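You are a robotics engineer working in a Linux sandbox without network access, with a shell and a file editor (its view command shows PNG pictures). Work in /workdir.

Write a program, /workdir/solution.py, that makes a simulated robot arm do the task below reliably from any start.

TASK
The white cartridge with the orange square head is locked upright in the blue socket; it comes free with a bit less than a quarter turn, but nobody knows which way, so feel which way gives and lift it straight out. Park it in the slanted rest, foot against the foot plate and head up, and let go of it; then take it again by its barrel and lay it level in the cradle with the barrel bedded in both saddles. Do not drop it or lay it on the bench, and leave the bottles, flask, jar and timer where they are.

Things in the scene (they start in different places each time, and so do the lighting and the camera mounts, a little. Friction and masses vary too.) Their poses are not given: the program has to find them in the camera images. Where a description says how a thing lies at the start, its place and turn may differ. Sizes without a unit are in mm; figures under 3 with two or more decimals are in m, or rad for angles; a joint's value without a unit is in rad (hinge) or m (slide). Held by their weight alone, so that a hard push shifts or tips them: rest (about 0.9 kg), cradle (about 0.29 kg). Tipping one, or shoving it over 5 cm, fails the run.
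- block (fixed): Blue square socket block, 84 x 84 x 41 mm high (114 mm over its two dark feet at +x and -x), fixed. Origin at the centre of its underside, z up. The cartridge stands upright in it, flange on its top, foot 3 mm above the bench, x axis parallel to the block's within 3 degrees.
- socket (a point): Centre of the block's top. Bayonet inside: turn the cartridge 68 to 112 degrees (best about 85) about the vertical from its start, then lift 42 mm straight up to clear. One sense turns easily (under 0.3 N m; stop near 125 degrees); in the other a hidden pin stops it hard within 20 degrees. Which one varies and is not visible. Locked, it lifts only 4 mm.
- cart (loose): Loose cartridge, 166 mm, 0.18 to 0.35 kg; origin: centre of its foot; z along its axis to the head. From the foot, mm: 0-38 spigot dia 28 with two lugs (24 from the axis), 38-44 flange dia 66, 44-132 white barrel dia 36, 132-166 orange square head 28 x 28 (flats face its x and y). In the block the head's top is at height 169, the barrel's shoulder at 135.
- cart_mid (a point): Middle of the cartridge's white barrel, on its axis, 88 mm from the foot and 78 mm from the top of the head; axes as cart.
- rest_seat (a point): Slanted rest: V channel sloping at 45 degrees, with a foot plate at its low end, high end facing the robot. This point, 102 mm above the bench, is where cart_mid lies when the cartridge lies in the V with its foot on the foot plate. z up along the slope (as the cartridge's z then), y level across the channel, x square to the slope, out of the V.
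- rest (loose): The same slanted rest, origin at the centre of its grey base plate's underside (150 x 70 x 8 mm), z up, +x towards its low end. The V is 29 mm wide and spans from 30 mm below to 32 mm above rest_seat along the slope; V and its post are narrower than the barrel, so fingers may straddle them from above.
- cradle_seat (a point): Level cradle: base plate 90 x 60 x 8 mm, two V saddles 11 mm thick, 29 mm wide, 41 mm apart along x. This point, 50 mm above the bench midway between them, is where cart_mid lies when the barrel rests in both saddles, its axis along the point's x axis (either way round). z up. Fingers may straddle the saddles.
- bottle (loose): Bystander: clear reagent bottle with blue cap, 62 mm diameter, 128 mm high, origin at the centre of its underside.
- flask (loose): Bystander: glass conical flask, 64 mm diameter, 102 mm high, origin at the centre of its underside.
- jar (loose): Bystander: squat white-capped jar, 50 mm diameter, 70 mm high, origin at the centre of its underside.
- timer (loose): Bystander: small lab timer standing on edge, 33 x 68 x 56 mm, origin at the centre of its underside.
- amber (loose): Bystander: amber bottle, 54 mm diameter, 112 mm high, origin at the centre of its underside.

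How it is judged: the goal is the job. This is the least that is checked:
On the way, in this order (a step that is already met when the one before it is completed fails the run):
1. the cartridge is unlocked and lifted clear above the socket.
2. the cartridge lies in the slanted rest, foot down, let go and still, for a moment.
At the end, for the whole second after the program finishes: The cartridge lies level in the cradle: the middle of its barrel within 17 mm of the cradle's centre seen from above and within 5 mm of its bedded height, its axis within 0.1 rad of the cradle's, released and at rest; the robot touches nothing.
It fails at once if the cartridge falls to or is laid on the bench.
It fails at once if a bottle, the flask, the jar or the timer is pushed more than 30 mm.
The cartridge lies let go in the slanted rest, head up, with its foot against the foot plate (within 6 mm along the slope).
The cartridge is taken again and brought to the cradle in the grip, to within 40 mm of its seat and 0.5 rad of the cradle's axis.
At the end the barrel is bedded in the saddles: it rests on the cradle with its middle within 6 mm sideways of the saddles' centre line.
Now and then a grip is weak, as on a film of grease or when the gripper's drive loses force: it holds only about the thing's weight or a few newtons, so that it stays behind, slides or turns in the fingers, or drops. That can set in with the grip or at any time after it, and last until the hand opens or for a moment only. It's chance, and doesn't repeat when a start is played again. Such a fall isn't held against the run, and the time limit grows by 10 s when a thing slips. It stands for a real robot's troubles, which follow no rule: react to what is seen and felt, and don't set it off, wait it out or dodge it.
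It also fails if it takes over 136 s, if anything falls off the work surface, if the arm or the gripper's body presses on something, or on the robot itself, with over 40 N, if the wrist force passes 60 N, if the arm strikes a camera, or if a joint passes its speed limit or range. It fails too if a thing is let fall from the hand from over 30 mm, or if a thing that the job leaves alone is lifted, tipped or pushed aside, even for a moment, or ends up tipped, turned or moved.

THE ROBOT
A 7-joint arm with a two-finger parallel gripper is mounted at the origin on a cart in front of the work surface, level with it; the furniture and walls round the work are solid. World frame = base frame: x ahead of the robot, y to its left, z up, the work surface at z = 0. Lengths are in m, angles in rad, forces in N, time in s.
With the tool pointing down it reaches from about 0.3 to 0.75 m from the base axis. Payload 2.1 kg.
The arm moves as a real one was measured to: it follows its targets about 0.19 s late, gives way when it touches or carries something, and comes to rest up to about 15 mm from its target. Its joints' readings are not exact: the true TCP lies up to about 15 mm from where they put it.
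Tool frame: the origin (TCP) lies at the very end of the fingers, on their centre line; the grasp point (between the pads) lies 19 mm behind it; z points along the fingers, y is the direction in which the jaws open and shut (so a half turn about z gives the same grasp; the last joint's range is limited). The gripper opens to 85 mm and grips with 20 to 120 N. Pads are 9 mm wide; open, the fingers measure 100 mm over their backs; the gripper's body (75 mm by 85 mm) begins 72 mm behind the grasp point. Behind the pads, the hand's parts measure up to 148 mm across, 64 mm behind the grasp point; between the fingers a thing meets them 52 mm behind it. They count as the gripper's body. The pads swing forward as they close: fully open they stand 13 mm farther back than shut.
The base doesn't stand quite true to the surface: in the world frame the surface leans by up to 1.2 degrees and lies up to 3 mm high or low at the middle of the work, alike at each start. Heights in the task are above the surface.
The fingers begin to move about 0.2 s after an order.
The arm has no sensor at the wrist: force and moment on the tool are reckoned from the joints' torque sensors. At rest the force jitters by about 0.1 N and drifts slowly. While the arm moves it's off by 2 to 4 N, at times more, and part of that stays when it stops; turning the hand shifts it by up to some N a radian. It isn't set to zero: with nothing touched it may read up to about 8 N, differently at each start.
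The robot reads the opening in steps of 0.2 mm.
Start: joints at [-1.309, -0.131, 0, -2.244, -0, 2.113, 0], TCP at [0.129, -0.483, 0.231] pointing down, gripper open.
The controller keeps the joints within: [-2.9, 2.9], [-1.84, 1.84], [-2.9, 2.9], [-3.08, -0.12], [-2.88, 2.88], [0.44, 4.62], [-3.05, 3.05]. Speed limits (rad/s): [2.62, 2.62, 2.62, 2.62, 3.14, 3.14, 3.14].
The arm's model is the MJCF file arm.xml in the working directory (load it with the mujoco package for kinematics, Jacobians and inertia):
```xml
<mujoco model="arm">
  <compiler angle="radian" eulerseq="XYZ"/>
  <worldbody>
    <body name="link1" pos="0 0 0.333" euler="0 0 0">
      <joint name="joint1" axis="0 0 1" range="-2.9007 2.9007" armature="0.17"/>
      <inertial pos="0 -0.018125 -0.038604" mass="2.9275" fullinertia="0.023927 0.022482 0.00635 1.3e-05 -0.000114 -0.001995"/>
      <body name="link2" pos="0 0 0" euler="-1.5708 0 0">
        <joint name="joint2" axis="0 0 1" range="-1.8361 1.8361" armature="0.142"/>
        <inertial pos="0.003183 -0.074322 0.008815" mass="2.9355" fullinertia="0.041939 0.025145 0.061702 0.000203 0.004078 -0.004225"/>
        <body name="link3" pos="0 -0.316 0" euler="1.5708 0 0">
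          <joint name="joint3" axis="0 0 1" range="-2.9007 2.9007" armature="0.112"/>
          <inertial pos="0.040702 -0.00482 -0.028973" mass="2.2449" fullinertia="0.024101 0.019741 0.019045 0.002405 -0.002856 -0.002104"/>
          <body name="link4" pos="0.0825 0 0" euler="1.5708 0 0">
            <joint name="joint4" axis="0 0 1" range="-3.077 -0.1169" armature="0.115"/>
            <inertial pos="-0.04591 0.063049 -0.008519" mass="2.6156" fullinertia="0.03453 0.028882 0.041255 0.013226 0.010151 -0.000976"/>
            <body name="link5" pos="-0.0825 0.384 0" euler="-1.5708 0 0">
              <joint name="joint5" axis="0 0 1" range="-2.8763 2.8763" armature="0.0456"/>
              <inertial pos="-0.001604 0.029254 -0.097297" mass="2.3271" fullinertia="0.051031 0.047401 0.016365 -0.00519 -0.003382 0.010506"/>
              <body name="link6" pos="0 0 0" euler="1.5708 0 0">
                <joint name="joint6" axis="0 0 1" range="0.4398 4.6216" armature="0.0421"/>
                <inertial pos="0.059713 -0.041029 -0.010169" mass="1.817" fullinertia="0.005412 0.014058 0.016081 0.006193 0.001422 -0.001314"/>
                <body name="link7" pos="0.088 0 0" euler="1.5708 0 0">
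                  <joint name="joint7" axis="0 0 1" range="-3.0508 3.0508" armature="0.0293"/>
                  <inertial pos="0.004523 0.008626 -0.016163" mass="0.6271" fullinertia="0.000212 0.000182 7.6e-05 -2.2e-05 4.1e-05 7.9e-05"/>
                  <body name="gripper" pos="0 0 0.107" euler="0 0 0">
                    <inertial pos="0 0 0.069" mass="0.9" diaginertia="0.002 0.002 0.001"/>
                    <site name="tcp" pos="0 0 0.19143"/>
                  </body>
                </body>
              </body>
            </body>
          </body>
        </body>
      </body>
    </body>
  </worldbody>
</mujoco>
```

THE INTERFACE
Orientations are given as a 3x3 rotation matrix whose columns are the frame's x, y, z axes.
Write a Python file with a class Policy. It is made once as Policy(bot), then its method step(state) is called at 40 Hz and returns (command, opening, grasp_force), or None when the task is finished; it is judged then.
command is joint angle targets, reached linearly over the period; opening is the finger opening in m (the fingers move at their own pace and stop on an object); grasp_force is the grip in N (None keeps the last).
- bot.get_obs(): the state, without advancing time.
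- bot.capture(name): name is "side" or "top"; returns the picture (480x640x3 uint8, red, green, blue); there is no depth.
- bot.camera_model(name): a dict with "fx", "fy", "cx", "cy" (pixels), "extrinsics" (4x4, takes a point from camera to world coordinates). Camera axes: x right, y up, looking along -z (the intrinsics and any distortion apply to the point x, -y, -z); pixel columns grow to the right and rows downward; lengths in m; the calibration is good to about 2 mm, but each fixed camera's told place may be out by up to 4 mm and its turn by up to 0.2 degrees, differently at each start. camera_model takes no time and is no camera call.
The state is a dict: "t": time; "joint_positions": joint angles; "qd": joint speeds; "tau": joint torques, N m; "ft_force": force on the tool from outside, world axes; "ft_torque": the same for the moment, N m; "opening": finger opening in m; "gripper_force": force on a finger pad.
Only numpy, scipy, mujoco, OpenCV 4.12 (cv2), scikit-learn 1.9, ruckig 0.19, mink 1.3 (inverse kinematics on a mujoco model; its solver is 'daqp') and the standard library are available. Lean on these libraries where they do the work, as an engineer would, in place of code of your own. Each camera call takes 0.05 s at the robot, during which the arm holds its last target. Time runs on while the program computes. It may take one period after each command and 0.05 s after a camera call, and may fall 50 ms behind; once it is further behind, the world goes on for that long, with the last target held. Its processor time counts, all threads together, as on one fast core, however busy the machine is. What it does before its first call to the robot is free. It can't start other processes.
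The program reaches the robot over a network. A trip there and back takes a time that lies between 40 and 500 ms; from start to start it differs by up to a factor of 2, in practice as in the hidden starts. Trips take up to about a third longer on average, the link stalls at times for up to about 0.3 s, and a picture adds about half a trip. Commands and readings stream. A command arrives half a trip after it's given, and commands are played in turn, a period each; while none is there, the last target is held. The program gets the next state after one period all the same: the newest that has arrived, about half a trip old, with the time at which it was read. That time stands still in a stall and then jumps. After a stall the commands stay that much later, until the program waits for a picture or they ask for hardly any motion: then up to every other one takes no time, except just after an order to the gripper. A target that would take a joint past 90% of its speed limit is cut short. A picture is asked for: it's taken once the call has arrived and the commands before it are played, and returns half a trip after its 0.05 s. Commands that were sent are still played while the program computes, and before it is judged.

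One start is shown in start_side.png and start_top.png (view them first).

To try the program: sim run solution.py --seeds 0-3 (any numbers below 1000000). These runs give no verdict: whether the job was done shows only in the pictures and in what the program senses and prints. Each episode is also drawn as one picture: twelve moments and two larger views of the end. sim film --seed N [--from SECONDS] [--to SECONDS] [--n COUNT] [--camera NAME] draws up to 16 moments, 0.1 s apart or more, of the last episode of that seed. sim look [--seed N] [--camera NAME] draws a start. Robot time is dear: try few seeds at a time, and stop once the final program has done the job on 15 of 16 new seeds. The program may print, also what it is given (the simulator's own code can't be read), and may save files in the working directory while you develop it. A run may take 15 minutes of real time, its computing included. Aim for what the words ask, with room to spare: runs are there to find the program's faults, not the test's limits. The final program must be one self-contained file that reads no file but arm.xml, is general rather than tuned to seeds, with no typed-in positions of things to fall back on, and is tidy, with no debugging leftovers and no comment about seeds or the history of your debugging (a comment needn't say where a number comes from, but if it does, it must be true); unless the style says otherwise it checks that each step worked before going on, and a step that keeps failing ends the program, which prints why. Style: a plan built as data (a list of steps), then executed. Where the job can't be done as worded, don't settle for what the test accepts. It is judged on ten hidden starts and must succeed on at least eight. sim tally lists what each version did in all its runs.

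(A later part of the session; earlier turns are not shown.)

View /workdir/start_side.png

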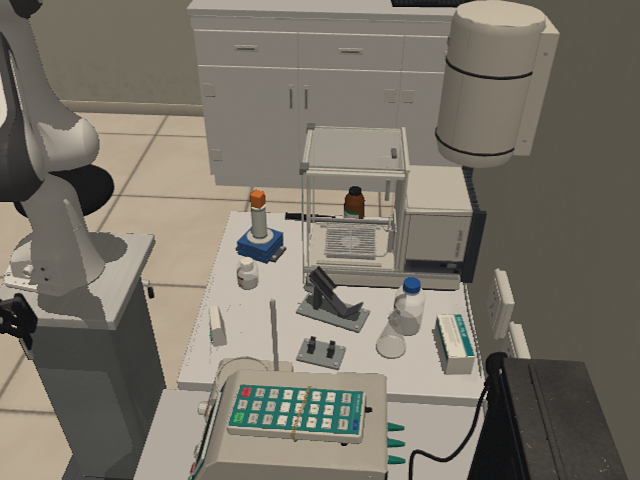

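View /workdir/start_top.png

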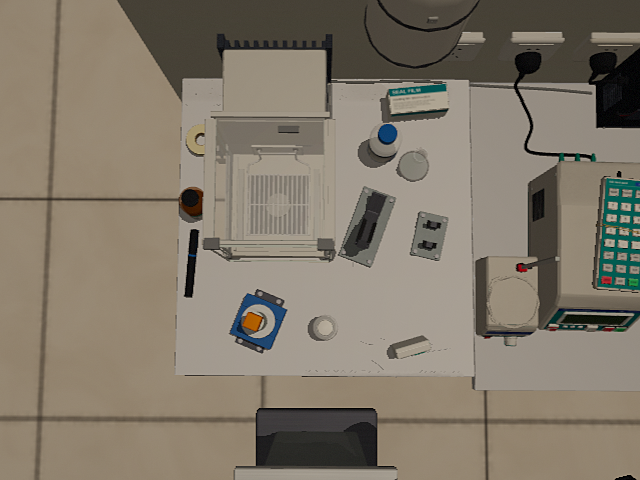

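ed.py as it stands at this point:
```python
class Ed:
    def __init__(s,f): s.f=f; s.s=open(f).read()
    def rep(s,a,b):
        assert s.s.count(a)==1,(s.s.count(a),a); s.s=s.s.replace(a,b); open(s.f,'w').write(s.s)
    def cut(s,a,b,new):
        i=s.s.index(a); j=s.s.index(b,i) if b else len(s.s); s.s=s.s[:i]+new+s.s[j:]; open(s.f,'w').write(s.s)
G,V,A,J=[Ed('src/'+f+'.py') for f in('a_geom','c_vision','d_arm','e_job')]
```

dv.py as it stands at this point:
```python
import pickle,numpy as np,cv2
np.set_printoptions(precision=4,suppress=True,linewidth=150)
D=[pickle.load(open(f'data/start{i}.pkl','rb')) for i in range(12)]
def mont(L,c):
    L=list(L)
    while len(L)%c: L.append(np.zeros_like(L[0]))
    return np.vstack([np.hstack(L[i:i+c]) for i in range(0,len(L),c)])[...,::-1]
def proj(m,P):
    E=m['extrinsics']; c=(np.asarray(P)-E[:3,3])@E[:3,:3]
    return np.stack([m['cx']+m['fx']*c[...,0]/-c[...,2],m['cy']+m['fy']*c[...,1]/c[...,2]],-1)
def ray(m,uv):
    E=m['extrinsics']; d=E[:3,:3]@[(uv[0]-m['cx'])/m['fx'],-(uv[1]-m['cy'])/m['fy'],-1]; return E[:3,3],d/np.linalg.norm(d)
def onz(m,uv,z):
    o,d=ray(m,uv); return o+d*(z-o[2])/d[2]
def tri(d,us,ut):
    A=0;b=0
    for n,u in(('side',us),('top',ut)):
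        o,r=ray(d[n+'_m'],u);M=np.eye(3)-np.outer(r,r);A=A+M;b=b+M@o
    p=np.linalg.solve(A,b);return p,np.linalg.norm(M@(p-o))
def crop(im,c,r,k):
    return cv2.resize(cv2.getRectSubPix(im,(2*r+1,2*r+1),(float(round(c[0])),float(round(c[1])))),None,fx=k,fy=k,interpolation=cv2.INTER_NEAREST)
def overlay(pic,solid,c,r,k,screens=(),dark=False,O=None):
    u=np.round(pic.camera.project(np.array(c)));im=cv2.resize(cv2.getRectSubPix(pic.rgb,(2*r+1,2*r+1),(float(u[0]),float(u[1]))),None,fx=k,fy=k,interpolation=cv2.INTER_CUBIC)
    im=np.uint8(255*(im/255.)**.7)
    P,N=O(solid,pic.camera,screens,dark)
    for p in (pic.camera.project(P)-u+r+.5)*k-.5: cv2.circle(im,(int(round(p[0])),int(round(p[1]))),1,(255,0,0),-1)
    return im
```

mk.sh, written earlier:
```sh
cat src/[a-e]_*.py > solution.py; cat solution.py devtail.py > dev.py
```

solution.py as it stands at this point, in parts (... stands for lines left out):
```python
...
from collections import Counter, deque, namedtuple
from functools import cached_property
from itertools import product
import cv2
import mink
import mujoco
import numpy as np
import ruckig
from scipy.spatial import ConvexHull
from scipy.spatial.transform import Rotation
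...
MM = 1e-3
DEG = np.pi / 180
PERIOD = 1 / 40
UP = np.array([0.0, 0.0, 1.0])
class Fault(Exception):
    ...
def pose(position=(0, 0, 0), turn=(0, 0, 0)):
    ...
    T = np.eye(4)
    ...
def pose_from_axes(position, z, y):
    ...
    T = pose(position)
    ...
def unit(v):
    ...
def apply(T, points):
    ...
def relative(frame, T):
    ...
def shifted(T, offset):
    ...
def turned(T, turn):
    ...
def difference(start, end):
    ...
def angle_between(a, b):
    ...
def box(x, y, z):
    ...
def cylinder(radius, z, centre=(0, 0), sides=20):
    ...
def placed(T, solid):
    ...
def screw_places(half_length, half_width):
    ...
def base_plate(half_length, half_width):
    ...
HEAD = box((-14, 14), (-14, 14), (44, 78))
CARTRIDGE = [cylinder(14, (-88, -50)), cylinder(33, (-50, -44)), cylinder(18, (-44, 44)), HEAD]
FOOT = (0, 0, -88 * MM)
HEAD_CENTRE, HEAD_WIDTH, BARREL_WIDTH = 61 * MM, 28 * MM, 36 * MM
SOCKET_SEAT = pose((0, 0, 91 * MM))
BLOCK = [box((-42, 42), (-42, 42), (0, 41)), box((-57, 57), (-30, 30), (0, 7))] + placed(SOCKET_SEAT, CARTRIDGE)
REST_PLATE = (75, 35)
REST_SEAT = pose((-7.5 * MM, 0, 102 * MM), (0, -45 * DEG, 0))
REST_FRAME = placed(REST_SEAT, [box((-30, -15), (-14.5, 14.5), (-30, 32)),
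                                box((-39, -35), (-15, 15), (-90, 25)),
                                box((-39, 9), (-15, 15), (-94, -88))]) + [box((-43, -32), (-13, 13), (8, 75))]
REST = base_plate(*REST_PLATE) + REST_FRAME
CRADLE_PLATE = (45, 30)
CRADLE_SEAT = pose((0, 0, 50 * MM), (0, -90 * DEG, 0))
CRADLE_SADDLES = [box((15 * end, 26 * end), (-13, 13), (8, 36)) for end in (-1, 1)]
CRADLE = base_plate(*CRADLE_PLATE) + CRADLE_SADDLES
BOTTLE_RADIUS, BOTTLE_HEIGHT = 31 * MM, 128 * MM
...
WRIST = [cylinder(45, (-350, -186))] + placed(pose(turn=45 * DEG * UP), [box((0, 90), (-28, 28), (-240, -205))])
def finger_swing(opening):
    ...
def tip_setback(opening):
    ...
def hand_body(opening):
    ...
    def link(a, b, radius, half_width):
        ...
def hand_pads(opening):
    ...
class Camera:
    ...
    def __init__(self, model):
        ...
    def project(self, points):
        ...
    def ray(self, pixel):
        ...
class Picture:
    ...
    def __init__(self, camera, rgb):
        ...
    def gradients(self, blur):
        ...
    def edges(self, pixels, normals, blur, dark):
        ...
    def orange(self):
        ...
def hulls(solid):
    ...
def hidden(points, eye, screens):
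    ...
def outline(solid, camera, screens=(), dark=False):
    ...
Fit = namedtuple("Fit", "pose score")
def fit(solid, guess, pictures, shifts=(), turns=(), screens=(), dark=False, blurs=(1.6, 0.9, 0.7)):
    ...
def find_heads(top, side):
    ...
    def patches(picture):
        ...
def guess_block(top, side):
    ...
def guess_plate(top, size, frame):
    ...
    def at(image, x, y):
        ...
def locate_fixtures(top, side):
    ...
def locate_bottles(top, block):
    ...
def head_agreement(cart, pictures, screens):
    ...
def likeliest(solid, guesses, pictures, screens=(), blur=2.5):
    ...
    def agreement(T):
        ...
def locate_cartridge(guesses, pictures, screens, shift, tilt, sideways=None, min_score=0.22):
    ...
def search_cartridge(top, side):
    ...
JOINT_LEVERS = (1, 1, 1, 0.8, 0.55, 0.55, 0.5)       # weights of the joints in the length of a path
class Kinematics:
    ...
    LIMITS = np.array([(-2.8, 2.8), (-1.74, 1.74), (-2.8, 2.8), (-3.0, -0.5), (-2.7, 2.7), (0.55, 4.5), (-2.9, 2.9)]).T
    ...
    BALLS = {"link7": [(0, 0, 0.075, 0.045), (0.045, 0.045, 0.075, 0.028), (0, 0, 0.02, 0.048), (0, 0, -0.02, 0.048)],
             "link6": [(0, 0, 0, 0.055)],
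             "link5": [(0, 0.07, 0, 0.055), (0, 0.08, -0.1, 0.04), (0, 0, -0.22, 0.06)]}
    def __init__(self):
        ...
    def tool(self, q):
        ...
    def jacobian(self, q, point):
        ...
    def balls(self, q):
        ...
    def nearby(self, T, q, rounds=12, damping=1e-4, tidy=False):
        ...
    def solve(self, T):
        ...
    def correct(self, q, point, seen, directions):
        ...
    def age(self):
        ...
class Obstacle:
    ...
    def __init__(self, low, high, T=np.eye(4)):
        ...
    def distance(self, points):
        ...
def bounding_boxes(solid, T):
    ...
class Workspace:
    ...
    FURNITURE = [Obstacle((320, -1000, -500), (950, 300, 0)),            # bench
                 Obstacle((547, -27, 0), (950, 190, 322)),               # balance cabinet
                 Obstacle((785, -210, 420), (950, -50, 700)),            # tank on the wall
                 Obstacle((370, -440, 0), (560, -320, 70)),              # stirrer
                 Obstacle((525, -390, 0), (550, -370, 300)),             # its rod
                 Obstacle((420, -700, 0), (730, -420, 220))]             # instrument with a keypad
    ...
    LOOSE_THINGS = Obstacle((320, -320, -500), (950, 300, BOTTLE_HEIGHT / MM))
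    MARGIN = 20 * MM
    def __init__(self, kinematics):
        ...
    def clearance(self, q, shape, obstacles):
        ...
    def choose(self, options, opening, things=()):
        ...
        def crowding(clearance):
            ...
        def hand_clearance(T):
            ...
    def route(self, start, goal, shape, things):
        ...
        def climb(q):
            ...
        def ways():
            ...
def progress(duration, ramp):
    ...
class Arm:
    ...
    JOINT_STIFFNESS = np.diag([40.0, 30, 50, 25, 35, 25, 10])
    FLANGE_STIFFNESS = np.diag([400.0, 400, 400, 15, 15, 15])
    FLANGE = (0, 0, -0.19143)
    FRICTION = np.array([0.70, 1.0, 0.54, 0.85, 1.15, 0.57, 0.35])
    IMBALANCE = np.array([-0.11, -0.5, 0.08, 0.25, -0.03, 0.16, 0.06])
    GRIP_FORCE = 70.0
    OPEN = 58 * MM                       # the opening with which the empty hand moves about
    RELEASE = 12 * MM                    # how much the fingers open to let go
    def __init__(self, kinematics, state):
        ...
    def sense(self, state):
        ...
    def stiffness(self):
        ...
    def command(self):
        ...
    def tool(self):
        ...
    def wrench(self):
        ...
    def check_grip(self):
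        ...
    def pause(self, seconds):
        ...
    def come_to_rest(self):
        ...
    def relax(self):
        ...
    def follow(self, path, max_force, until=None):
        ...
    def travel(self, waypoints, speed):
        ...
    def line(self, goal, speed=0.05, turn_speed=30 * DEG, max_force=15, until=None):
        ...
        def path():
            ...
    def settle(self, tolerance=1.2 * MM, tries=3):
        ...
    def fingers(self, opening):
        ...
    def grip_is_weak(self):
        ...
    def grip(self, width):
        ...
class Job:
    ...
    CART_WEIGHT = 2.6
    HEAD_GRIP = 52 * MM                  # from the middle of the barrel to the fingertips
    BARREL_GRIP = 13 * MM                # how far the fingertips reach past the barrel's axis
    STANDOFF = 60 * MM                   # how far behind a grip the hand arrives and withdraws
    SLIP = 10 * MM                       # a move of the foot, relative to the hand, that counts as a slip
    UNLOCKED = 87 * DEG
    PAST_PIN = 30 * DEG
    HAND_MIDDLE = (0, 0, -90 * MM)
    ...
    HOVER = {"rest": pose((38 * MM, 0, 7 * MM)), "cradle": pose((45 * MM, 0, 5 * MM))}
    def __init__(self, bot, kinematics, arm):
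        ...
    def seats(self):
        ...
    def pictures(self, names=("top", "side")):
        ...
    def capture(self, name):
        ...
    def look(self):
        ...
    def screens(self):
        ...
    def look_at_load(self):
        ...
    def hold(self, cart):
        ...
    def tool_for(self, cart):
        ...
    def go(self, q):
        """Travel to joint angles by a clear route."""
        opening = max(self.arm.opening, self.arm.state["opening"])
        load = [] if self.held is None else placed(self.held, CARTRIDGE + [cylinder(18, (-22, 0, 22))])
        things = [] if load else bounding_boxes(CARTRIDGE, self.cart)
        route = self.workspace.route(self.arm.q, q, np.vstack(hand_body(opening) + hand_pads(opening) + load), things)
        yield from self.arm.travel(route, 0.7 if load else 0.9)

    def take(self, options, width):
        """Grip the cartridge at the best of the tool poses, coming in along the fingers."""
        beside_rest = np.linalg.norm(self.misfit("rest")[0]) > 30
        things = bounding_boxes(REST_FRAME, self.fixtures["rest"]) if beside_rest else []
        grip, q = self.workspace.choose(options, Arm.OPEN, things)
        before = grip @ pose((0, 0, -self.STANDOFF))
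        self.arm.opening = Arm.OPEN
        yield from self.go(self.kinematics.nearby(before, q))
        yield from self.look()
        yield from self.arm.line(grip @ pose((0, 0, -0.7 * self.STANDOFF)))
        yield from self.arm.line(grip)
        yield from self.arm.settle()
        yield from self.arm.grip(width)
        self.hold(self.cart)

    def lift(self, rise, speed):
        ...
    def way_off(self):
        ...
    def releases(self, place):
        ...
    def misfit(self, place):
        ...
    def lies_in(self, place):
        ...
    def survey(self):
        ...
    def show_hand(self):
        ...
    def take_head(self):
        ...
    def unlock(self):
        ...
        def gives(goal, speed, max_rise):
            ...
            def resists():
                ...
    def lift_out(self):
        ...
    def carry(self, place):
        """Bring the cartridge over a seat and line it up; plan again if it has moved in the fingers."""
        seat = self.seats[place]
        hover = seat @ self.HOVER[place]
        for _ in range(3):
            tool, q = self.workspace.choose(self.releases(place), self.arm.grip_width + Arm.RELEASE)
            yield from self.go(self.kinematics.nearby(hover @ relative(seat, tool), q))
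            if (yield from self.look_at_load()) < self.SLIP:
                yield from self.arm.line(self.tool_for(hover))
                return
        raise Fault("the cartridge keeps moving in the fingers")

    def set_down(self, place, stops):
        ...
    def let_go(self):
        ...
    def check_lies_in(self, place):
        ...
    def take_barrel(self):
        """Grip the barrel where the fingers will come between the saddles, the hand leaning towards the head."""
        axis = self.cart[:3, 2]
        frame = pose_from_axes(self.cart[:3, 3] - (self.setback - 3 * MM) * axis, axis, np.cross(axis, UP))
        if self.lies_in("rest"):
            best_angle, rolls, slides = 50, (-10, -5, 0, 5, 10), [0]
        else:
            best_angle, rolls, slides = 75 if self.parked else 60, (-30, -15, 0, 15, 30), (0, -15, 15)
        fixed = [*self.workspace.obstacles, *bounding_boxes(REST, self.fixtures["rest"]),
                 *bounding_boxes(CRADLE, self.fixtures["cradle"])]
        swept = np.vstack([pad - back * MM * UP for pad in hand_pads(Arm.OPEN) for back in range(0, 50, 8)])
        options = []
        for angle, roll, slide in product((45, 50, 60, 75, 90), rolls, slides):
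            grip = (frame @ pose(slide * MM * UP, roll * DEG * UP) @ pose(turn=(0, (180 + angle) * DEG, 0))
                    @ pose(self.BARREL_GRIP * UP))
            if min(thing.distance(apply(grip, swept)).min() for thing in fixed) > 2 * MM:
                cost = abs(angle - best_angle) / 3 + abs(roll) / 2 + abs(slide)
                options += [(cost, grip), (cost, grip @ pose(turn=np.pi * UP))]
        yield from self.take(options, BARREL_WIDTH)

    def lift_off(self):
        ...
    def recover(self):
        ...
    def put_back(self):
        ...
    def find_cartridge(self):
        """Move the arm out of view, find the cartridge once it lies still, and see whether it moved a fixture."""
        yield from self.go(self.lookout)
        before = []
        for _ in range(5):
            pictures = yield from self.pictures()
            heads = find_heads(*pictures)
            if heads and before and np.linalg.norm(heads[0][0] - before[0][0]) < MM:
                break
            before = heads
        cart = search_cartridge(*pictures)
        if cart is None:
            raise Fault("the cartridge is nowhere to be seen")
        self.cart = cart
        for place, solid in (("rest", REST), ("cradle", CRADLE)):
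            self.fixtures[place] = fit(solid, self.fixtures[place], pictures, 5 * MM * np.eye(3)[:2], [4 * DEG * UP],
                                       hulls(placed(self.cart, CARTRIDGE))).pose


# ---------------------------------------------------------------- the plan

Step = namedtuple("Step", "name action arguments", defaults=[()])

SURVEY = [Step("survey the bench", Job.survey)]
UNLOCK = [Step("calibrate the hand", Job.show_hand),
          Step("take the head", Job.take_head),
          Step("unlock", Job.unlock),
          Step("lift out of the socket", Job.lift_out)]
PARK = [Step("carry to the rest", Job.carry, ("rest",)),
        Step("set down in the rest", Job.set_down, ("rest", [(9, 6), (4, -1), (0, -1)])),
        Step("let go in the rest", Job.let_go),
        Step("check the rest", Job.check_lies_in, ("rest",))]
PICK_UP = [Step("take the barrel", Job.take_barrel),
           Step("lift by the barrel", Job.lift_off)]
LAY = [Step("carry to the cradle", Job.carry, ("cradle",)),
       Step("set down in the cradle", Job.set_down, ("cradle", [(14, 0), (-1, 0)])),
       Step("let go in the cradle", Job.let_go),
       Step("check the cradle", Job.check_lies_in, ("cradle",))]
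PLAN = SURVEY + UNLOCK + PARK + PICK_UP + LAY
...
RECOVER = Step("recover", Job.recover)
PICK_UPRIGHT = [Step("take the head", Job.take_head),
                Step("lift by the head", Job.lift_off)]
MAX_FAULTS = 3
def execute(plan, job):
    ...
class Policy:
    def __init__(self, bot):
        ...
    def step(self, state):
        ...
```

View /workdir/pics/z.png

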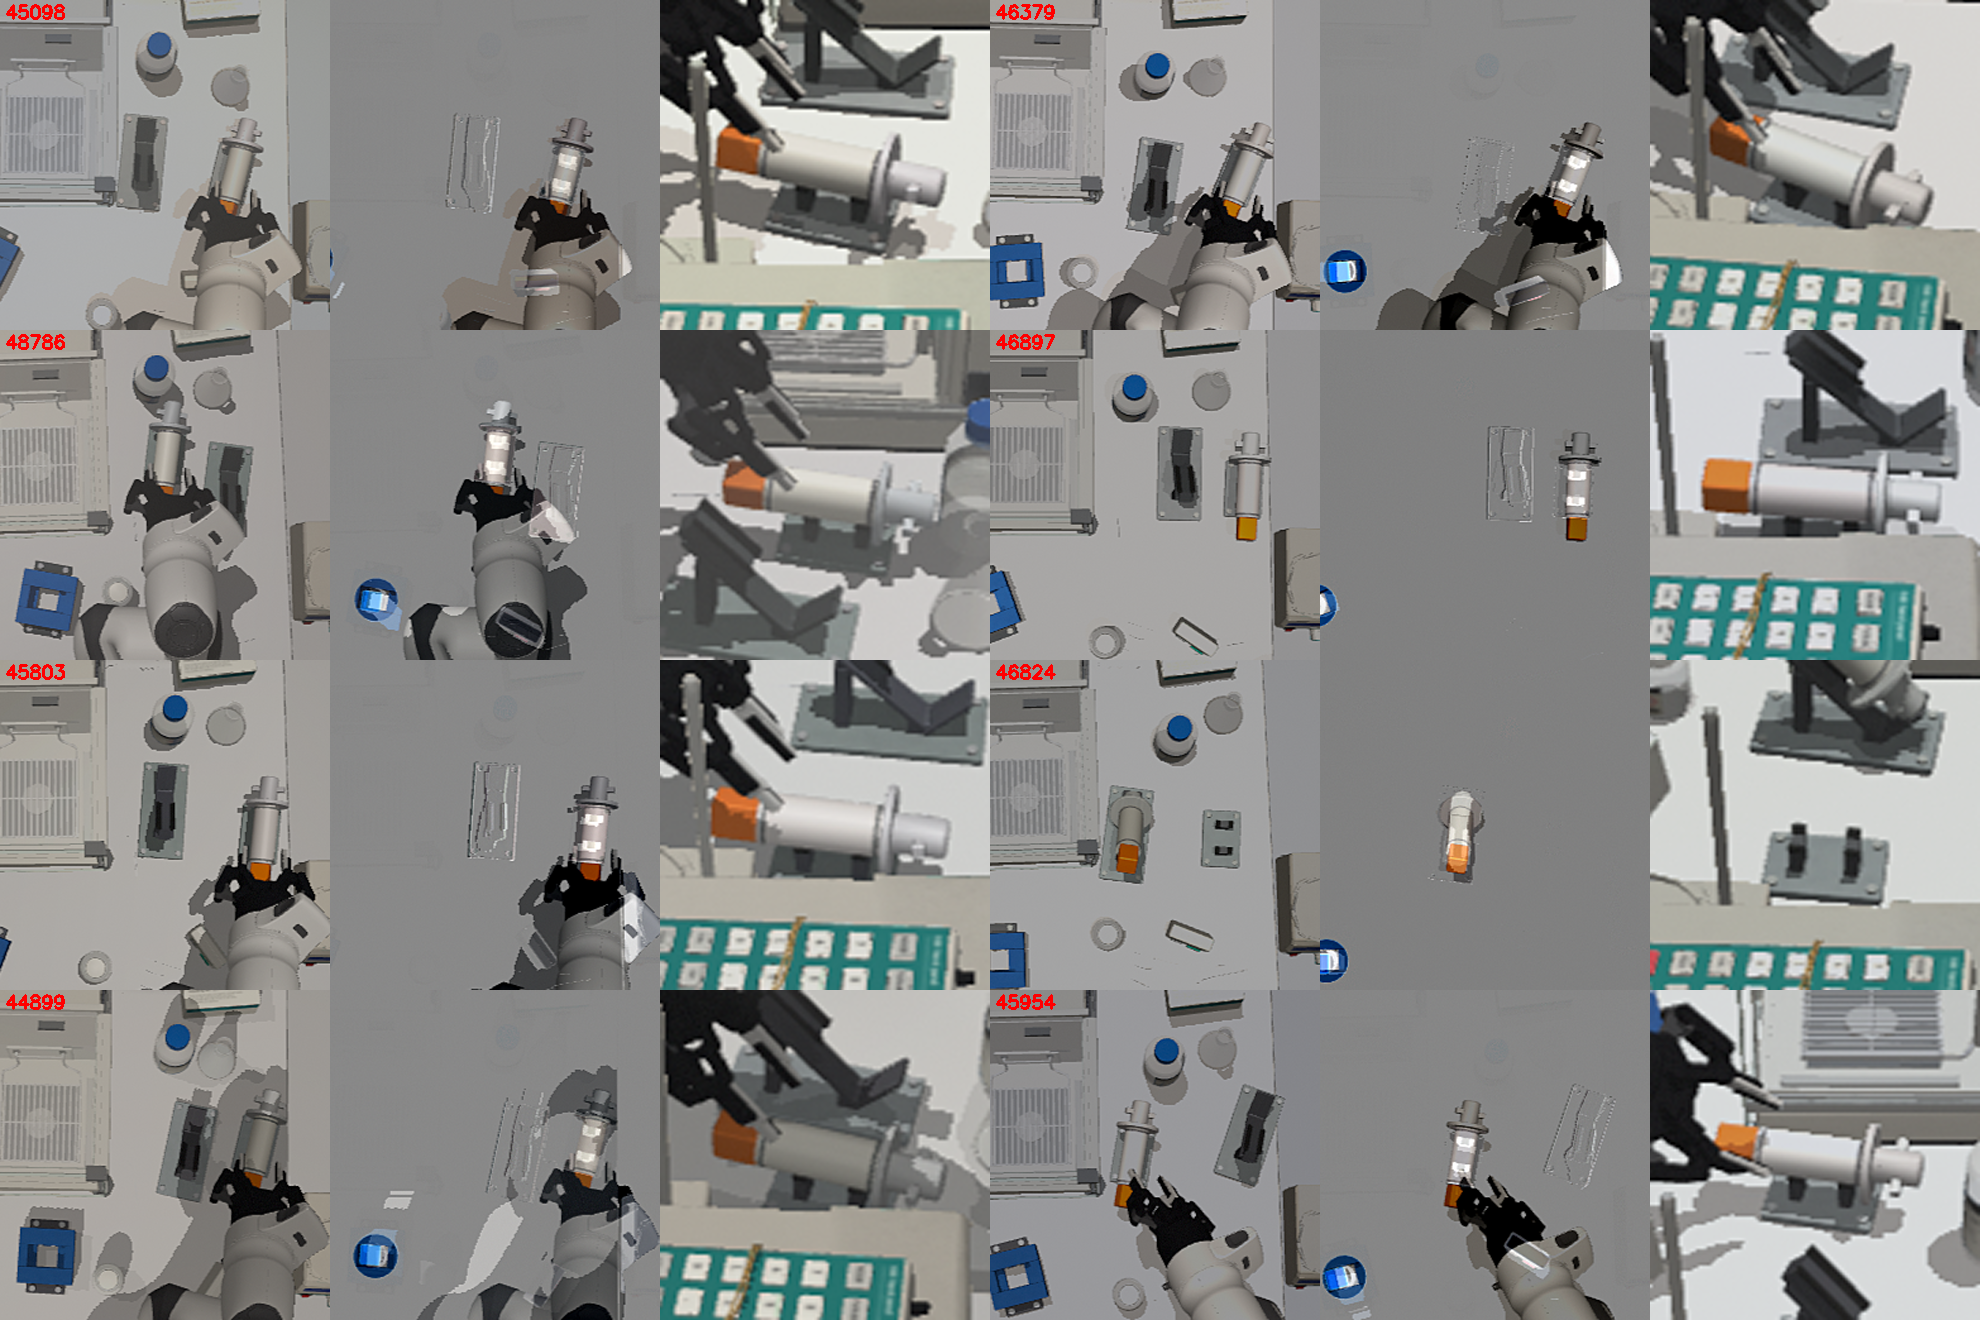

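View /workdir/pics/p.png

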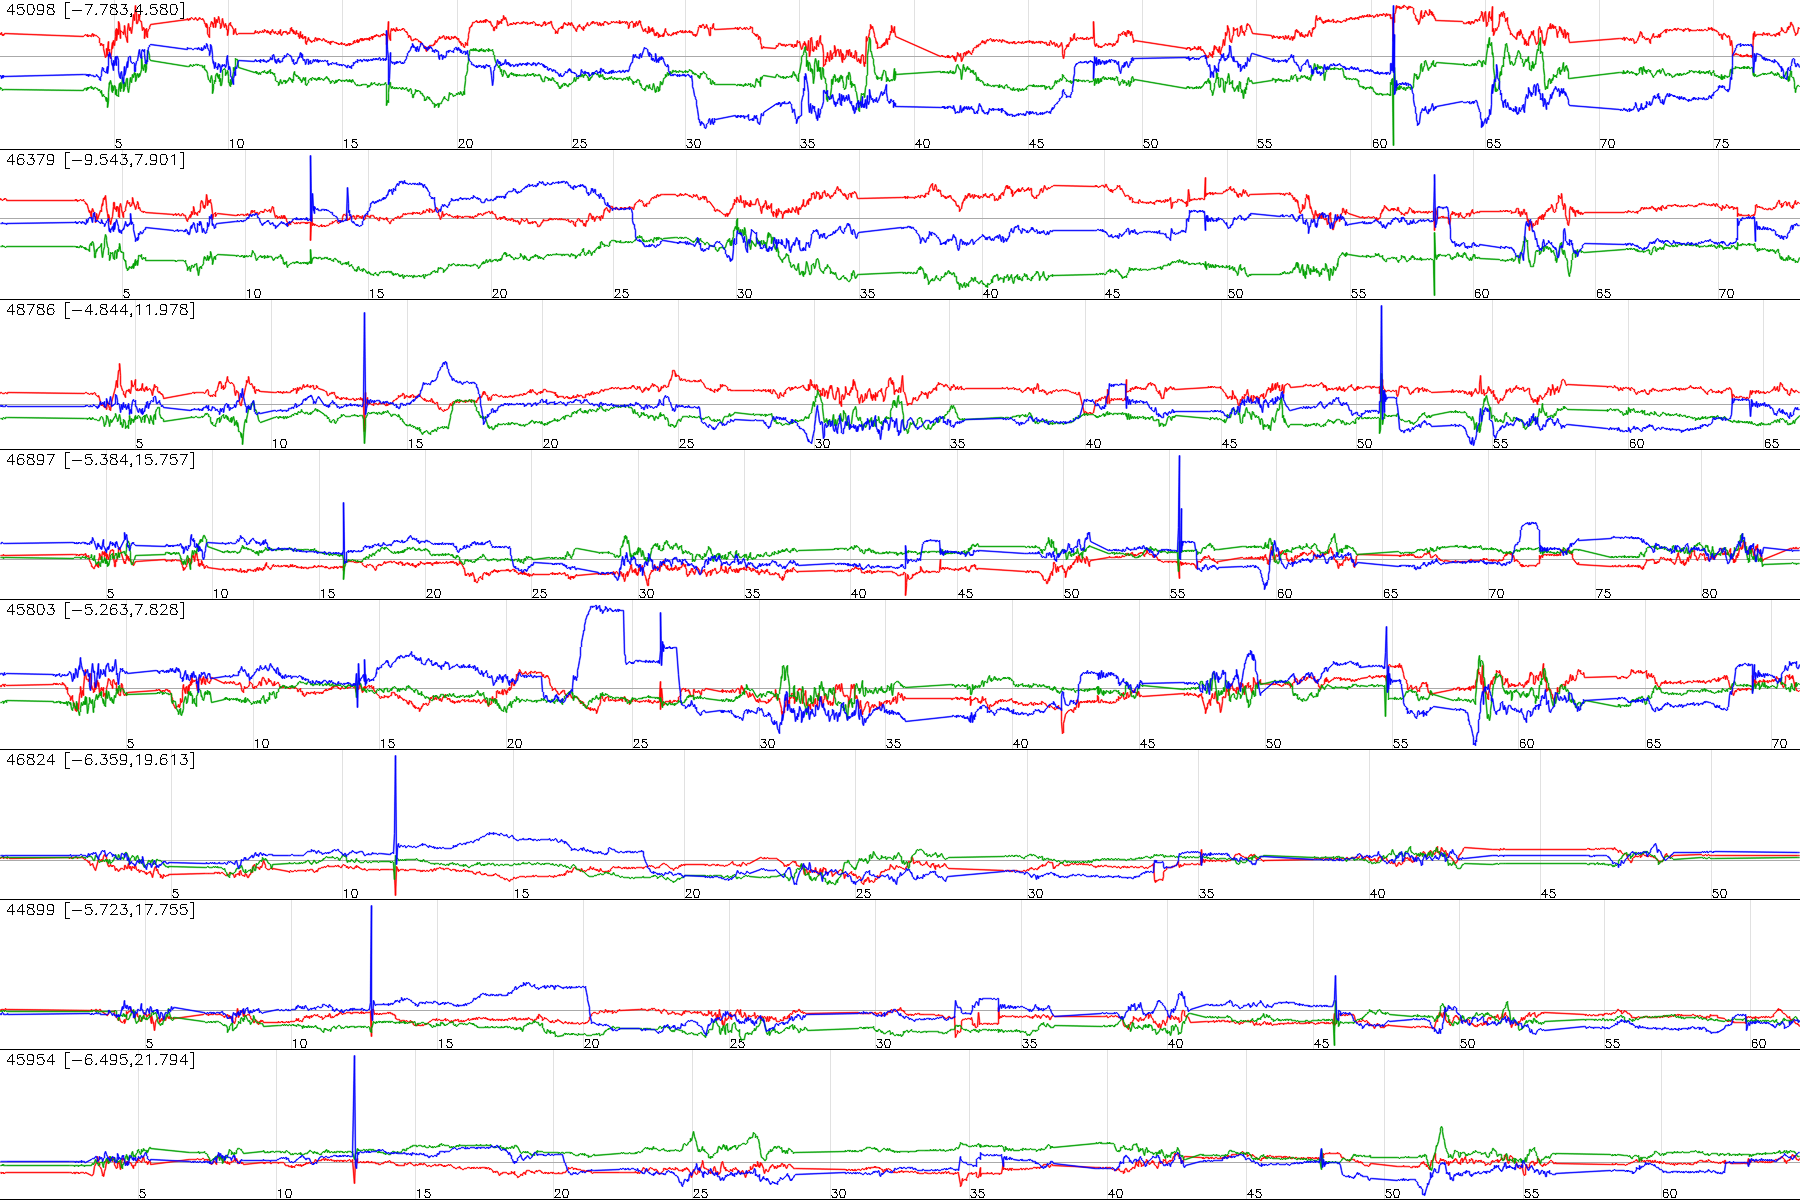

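```bash
cd /workdir; export OMP_NUM_THREADS=1; sed -n '/STEP carry to the rest/,/STEP let go/p' data/r_46379.txt; sed -n '/STEP carry to the cradle/,$p' data/r_45954.txt; python - <<'E'
import pickle,glob,numpy as np
np.set_printoptions(precision=1,suppress=True)
for f in sorted(glob.glob('data/r_*.pkl')):
    R=pickle.load(open(f,'rb'))
    if 'fix' in R: print(f[7:12],*[np.r_[T[:3,3]*1000,np.degrees(np.arctan2(T[1,0],T[0,0]))] for T in R['fix'].values()])
from ed import *
J.rep("50, (-10, -5, 0, 5, 10), [0]","50, range(-30, 31, 5), [0]")
J.rep('''            grip = (frame @ pose(slide * MM * UP, roll * DEG * UP) @ pose(turn=(0, (180 + angle) * DEG, 0))
                    @ pose(self.BARREL_GRIP * UP))
''','''            # Rolled, the lower fingertip comes near what the barrel lies on, so the grip is made shallower.
            depth = self.BARREL_GRIP - MM * np.interp(abs(roll), (10, 25), (0, 5))
            grip = (frame @ pose(slide * MM * UP, roll * DEG * UP) @ pose(turn=(0, (180 + angle) * DEG, 0))
                    @ pose(depth * UP))
''')
J.rep('''        beside_rest = np.linalg.norm(self.misfit("rest")[0]) > 30
        things = bounding_boxes(REST_FRAME, self.fixtures["rest"]) if beside_rest else []
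        grip, q = self.workspace.choose(options, Arm.OPEN, things)
''','''        grip, q = self.choose(options, Arm.OPEN, self.cart)
''')
J.rep("    def take(self,",'''    def choose(self, options, opening, cart):
        """The best tool pose, and its joint angles, for a cartridge pose; away from the rest, that is in the way."""
        at_rest = np.linalg.norm(difference(self.seats["rest"], cart)[0]) < 30 * MM
        things = [] if at_rest else bounding_boxes(REST_FRAME, self.fixtures["rest"])
        return self.workspace.choose(options, opening, things)

    def take(self,''')
J.rep("self.workspace.choose(self.releases(place), self.arm.grip_width + Arm.RELEASE)","self.choose(self.releases(place), self.arm.grip_width + Arm.RELEASE, seat)")
E
sh mk.sh; cat > t9.py <<'E'
from dv import *
import time,sys
exec(open('solution.py').read());np.set_printoptions(precision=0)
d=D[0];locate_bottles=lambda *a:[]
for i in range(int(sys.argv[1]),int(sys.argv[2])):
    r=np.random.default_rng(i);U=r.uniform
    while 1:
        a=np.array([U(590,672),U(-125,-70),U(-20,0)]);b=np.array([U(590,672),U(-282,-170),U(-20,0)])
        if a[1]-b[1]>98:break
    if i%3==2:a,b=b,a
    lay=[np.array([U(412,472),U(60,170),U(-30,30)]),a,b]
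    class Bot:
        def camera_model(s,n): return d[n+'_m']
        def capture(s,n): return d[n]
        def get_obs(s): return st
    st=dict(d['st']);kin=Kinematics();arm=Arm(kin,st);job=Job(Bot(),kin,arm);job.sense=r.choice([-1,1])
    locate_fixtures=lambda *a:[pose((x*MM,y*MM,0),w*DEG*UP) for x,y,w in lay]
    def nop(*a,**k):
        yield
        return 0
    job.look=nop;job.look_at_load=nop;W=.028;out=[]
    try:
      for step in PLAN:
        if step.name.startswith('check'): job.cart=job.seats[step.arguments[0]];job.parked=True;W=.036;continue
        cl=1;g=step.action(job,*step.arguments);ob=job.workspace.FURNITURE[1:]+(bounding_boxes(REST_FRAME,job.fixtures['rest']) if 'in the cradle' in step.name else [])
        for _ in g:
            st={**st,'t':st['t']+PERIOD,'joint_positions':arm.q.copy(),'opening':max(W,arm.opening),'gripper_force':90*(arm.opening==0)};arm.sense(st)
            if round(st['t']*40)%5==0: cl=min(cl,job.workspace.clearance(arm.q,np.vstack(hand_body(st['opening'])+(placed(job.held,CARTRIDGE) if 'carry' in step.name else [])),ob))
        if cl<.009: out.append('%s %.0f'%(step.name,cl/MM))
        if step.name=='take the barrel': out.append('roll %.0f'%(np.arcsin(abs(relative(job.cart,arm.tool())[0,1]))/DEG))
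    except Fault as f: out.append('FAULT %s: %s'%(step.name,f))
    print(i,a,b,'%.0fs'%st['t'],out,flush=True)
E
for k in 0 1 2 3; do python t9.py $((k*12)) $((k*12+12)) > o9$k & done; wait; cat o9?
```

```text
  28.8 STEP carry to the rest
  28.8    choose -0.32 0.09 0.02 -2.80 -0.23 3.68 -1.49 z [ 70.1  -9.5 -70.7] clear 74
  28.8    route len 3.43 clear 36
  35.8    fit hand 1 [-1.9  0.7 -0.2] [0. 0. 0.] 0.59
  35.8    fit hand 1 [ 0.8 -0.2 -0.4] [0. 0. 0.] 0.59
  35.8    fit cart 2 [ 2.4 -7.2 -3.4] [-3.6  0.6 -3.6] 0.59
  35.8    fit cart 2 [ 0.1 -0.3 -0.1] [-0.2  0.  -0.2] 0.57
  35.8    fit cart 2 [-2.5  2.7  2.9] [ 1.3 -0.2  1.4] 0.59
  35.8    fit cart 2 [-0.1  0.1  0.1] [ 0.1 -0.   0.1] 0.57
  35.8    head agreement 1.00
  35.8    choose -0.50 0.10 0.05 -2.76 -0.64 3.69 -1.25 z [ 71.1  -0.2 -70.3] clear 78
  35.8    route len 3.56 clear 54
  43.8    fit hand 1 [ 1.  -0.1  0.1] [0. 0. 0.] 0.67
  43.8    fit hand 1 [0.4 0.4 0.5] [0. 0. 0.] 0.61
  43.8    fit cart 2 [-0.1 -0.4  0.1] [-0.5  0.2 -0.5] 0.58
  43.8    fit cart 2 [-0.   0.2  0.1] [-0.1  0.  -0.1] 0.55
  43.8    head agreement 0.86
  44.8    held [-8.4  0.1 52.2] [ 11.    0.2 -99.4] open 25.3 F 69 twist -87
  44.8 STEP set down in the rest
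  46.5    at rest [0.4 0.1 0.4] [ 0.2  0.  -0.2] W [ 2.1 -6.4 -1.7  1.   1.9 -0.5]
  48.5    at rest [0.1 0.3 1.4] [ 0.2 -0.  -0.2] W [ 2.3 -5.7  0.8  0.8  1.5 -0.7]
  48.5    held [-8.4  0.1 52.2] [ 11.    0.2 -99.4] open 25.3 F 69 twist -87
  48.5    misfit rest [ 1.1  0.3 -0. ] 0.0 deg setback 6
  48.5 STEP let go in the rest
  50.1 STEP carry to the cradle
  50.1    choose -0.79 0.67 0.30 -2.30 -1.03 3.75 0.86 z [ 70.2  28.4 -65.3] clear 21
  50.1    route len 3.20 clear 23
  57.3    fit hand 1 [ 0.  -1.7  0.1] [0. 0. 0.] 0.61
  57.3    fit hand 1 [-0.5 -0.2 -0.2] [0. 0. 0.] 0.66
  57.3    fit cart 2 [-1.7  0.5 -0.8] [-0.3 -1.7 -1.2] 0.52
  57.3    fit cart 2 [ 2.2 -0.6  0.3] [0.1 0.6 0.4] 0.52
  57.3    head agreement 0.82
  58.4    held [ -1.7   0.3 -14.6] [-78.7  -0.2 -61.7] open 32.7 F 70 twist 87
  58.4 STEP set down in the cradle
  60.4    at rest [-0.3 -0.8 -0.3] [-0.4  0.3  0.1] W [-0.2  2.  -1.8 -0.3  1.7 -0.5]
  62.5    at rest [-0.6 -0.7 -1.1] [-0.5  0.3  0.1] W [ 0.   1.7  0.1 -0.2  1.2 -0.3]
  62.5    held [ -1.7   0.3 -14.6] [-78.7  -0.2 -61.7] open 32.7 F 70 twist 87
  62.5    misfit cradle [-2.  -0.7  0.4] 0.3 deg setback 6
  62.5 STEP let go in the cradle
  64.6 STEP check the cradle
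  66.1    fit cart 2 [-2.4  2.3 -2.9] [-0.6 -3.3 -0.9] 0.55
  66.1    fit cart 2 [-0.2  0.3 -0.3] [-0.  -0.1 -0.2] 0.52
  66.1    fit cart 2 [-0.2  0.6  2.6] [0.  0.  0.8] 0.53
  66.1    fit cart 2 [-1.  -0.1 -0.7] [0.  0.  0.1] 0.52
  66.1    head agreement 0.98
  66.1 >>>    misfit cradle [-3.1  2.   3. ] 3.6 deg setback 6
  66.1 >>> done: the cartridge lies in the cradle
44899 [457.   60.9  -0.6  -1.9] [ 625.3 -156.6   -0.   -11.5] [ 636.7 -262.9    0.4  -12.9]
45098 [468.  164.   -0.3 -26.3] [623.5 -85.1  -0.2  -5.5] [ 607.2 -226.2    1.4  -13.8]
45753 [420.5 162.3  -0.3  16.6] [ 634.9 -111.3   -0.5   -9.3] [ 641.  -233.2    0.3  -14.5]
45803 [417.2 175.4   0.3 -21.8] [ 641.6 -119.1   -0.5   -4.6] [ 604.1 -266.     0.7   -6.5]
45868 [459.9  90.6   0.1 -12.2] [ 603.3 -138.6   -0.7   -6.1] [ 658.6 -243.7    0.8   -0.9]
45954 [432.  102.   -1.2  13.6] [ 647.6 -271.4    1.2  -20.9] [618.2 -84.6   0.9 -10.9]
46379 [445.   97.2  -0.    5.2] [ 584.3 -120.8   -0.2   -7.8] [ 605.6 -256.2    0.8  -21.5]
46734 [460.8 131.1  -1.5  -7.3] [ 628.1 -114.    -0.    -3.6] [ 628.5 -249.     2.   -18.7]
46763 [429.4 133.5  -0.1 -23.6] [ 638.5 -118.1    0.   -14.2] [ 668.9 -253.4   -0.5   -2. ]
46824 [414.9 133.7   2.1   0.3] [606.1 -74.5  -0.1  -9.2] [ 594.4 -225.    -1.2   -4.8]
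46897 [444.5 144.    0.6  20.4] [ 653.3 -159.7    0.1   -1.3] [ 628.1 -262.    -1.5   -3.9]
48069 [460.9 132.8  -0.5 -28. ] [ 664.7 -162.3    0.1  -16.4] [ 604.3 -249.     2.    -7.9]
48469 [428.7 150.9   1.  -24.1] [ 633.7 -108.9   -0.1  -19.2] [ 621.7 -237.4   -0.9   -7.7]
48472 [440.9 116.1   0.3 -15.6] [ 651.2 -269.6   -0.2   -8.9] [644.6 -97.9  -1.   -8.7]
48786 [458.9  71.8   0.4 -11.7] [ 620.6 -217.    -0.5   -9.1] [ 683.3 -121.6   -0.3   -8.8]
0 [640. -85.  -9.] [ 667. -191.  -20.] 41s ['roll 25']
1 [632. -73. -17.] [ 668. -247.  -12.] 43s ['carry to the rest 2', 'set down in the rest -1', 'let go in the rest 5', 'take the barrel 7', 'roll 30']
2 [ 598. -215.   -5.] [ 611. -109.   -4.] 44s ['roll 0']
3 [ 597. -112.   -4.] [ 638. -271.  -11.] 41s ['roll 5']
4 [667. -97.  -0.] [ 597. -214.  -12.] 45s ['roll 15']
5 [ 613. -276.  -12.] [656. -81. -10.] 46s ['roll 0']
6 [ 645. -107.   -6.] [ 600. -276.   -3.] 41s ['roll 5']
7 [641. -76.  -4.] [ 608. -248.   -3.] 43s ['roll 30']
8 [ 655. -185.  -12.] [617. -71. -14.] 41s ['roll 0']
9 [661. -74. -19.] [ 626. -228.  -19.] 16s ['FAULT carry to the rest: the hand has no room or no reach there']
10 [ 668. -114.   -3.] [ 602. -225.  -17.] 44s ['roll 5']
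11 [ 592. -265.   -1.] [601. -98.  -8.] 42s ['roll 0']
12 [611. -73. -16.] [ 605. -243.  -15.] 44s ['carry to the rest 7', 'set down in the rest 7', 'roll 30']
13 [661. -78.  -4.] [ 611. -273.   -1.] 42s ['carry to the rest 6', 'set down in the rest 8', 'roll 30']
14 [ 661. -210.   -9.] [ 658. -105.   -6.] 47s ['roll 0']
15 [647. -80. -13.] [ 594. -218.  -17.] 42s ['carry to the rest -1', 'set down in the rest -1', 'let go in the rest 8', 'roll 25']
16 [ 636. -101.  -18.] [ 619. -212.  -20.] 43s ['roll 10']
17 [ 620. -258.  -12.] [ 659. -116.   -9.] 44s ['roll 0']
18 [643. -93. -10.] [ 600. -247.   -5.] 43s ['roll 15']
19 [624. -74. -15.] [ 595. -247.   -6.] 44s ['carry to the rest 7', 'set down in the rest 5', 'roll 30']
20 [ 633. -236.  -19.] [ 613. -100.  -18.] 41s ['roll 0']
21 [654. -92.  -6.] [ 597. -211.   -0.] 42s ['roll 20']
22 [ 620. -114.  -18.] [ 644. -231.   -0.] 44s ['roll 5']
23 [ 599. -209.   -3.] [647. -90. -17.] 42s ['roll 0']
24 [ 617. -103.   -9.] [ 632. -219.   -9.] 41s ['roll 10']
25 [ 603. -125.  -16.] [ 620. -282.  -16.] 42s ['roll 5']
26 [ 604. -225.  -13.] [ 642. -116.   -9.] 43s ['roll 0']
27 [ 591. -114.  -14.] [ 667. -237.  -16.] 40s ['roll 5']
28 [660. -76.  -5.] [ 593. -276.  -13.] 42s ['carry to the rest 3', 'set down in the rest 4', 'roll 30']
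29 [ 612. -268.  -20.] [594. -97. -10.] 43s ['roll 0']
30 [ 617. -119.  -12.] [ 639. -254.   -7.] 41s ['roll 5']
31 [ 594. -115.   -0.] [ 615. -216.   -0.] 43s ['roll 5']
32 [ 616. -205.   -1.] [603. -94. -12.] 42s ['roll 0']
33 [626. -94.  -2.] [ 611. -216.  -13.] 42s ['roll 15']
34 [590. -77. -15.] [ 643. -228.   -4.] 43s ['roll 30']
35 [ 668. -271.  -20.] [ 618. -100.   -1.] 44s ['roll 0']
36 [ 605. -103.   -2.] [ 623. -206.  -10.] 43s ['roll 10']
37 [648. -89. -19.] [ 648. -246.  -11.] 43s ['carry to the rest -3', 'set down in the rest -3', 'let go in the rest 6', 'roll 20']
38 [ 630. -267.  -19.] [658. -98. -11.] 46s ['roll 0']
39 [631. -95. -17.] [ 615. -217.   -4.] 44s ['roll 15']
40 [650. -87.  -1.] [ 595. -205.   -2.] 44s ['roll 25']
41 [ 658. -187.  -13.] [668. -83. -17.] 41s ['roll 0']
42 [ 653. -101.   -3.] [ 647. -271.   -0.] 43s ['roll 10']
43 [ 613. -110.  -12.] [ 590. -247.   -1.] 43s ['roll 5']
44 [ 669. -264.   -3.] [ 600. -111.  -12.] 46s ['roll 0']
45 [637. -96.  -5.] [ 657. -225.   -4.] 41s ['roll 15']
46 [642. -82. -10.] [ 651. -183.  -10.] 40s ['roll 25']
47 [ 605. -198.   -4.] [606. -78. -10.] 42s ['roll 0']
```

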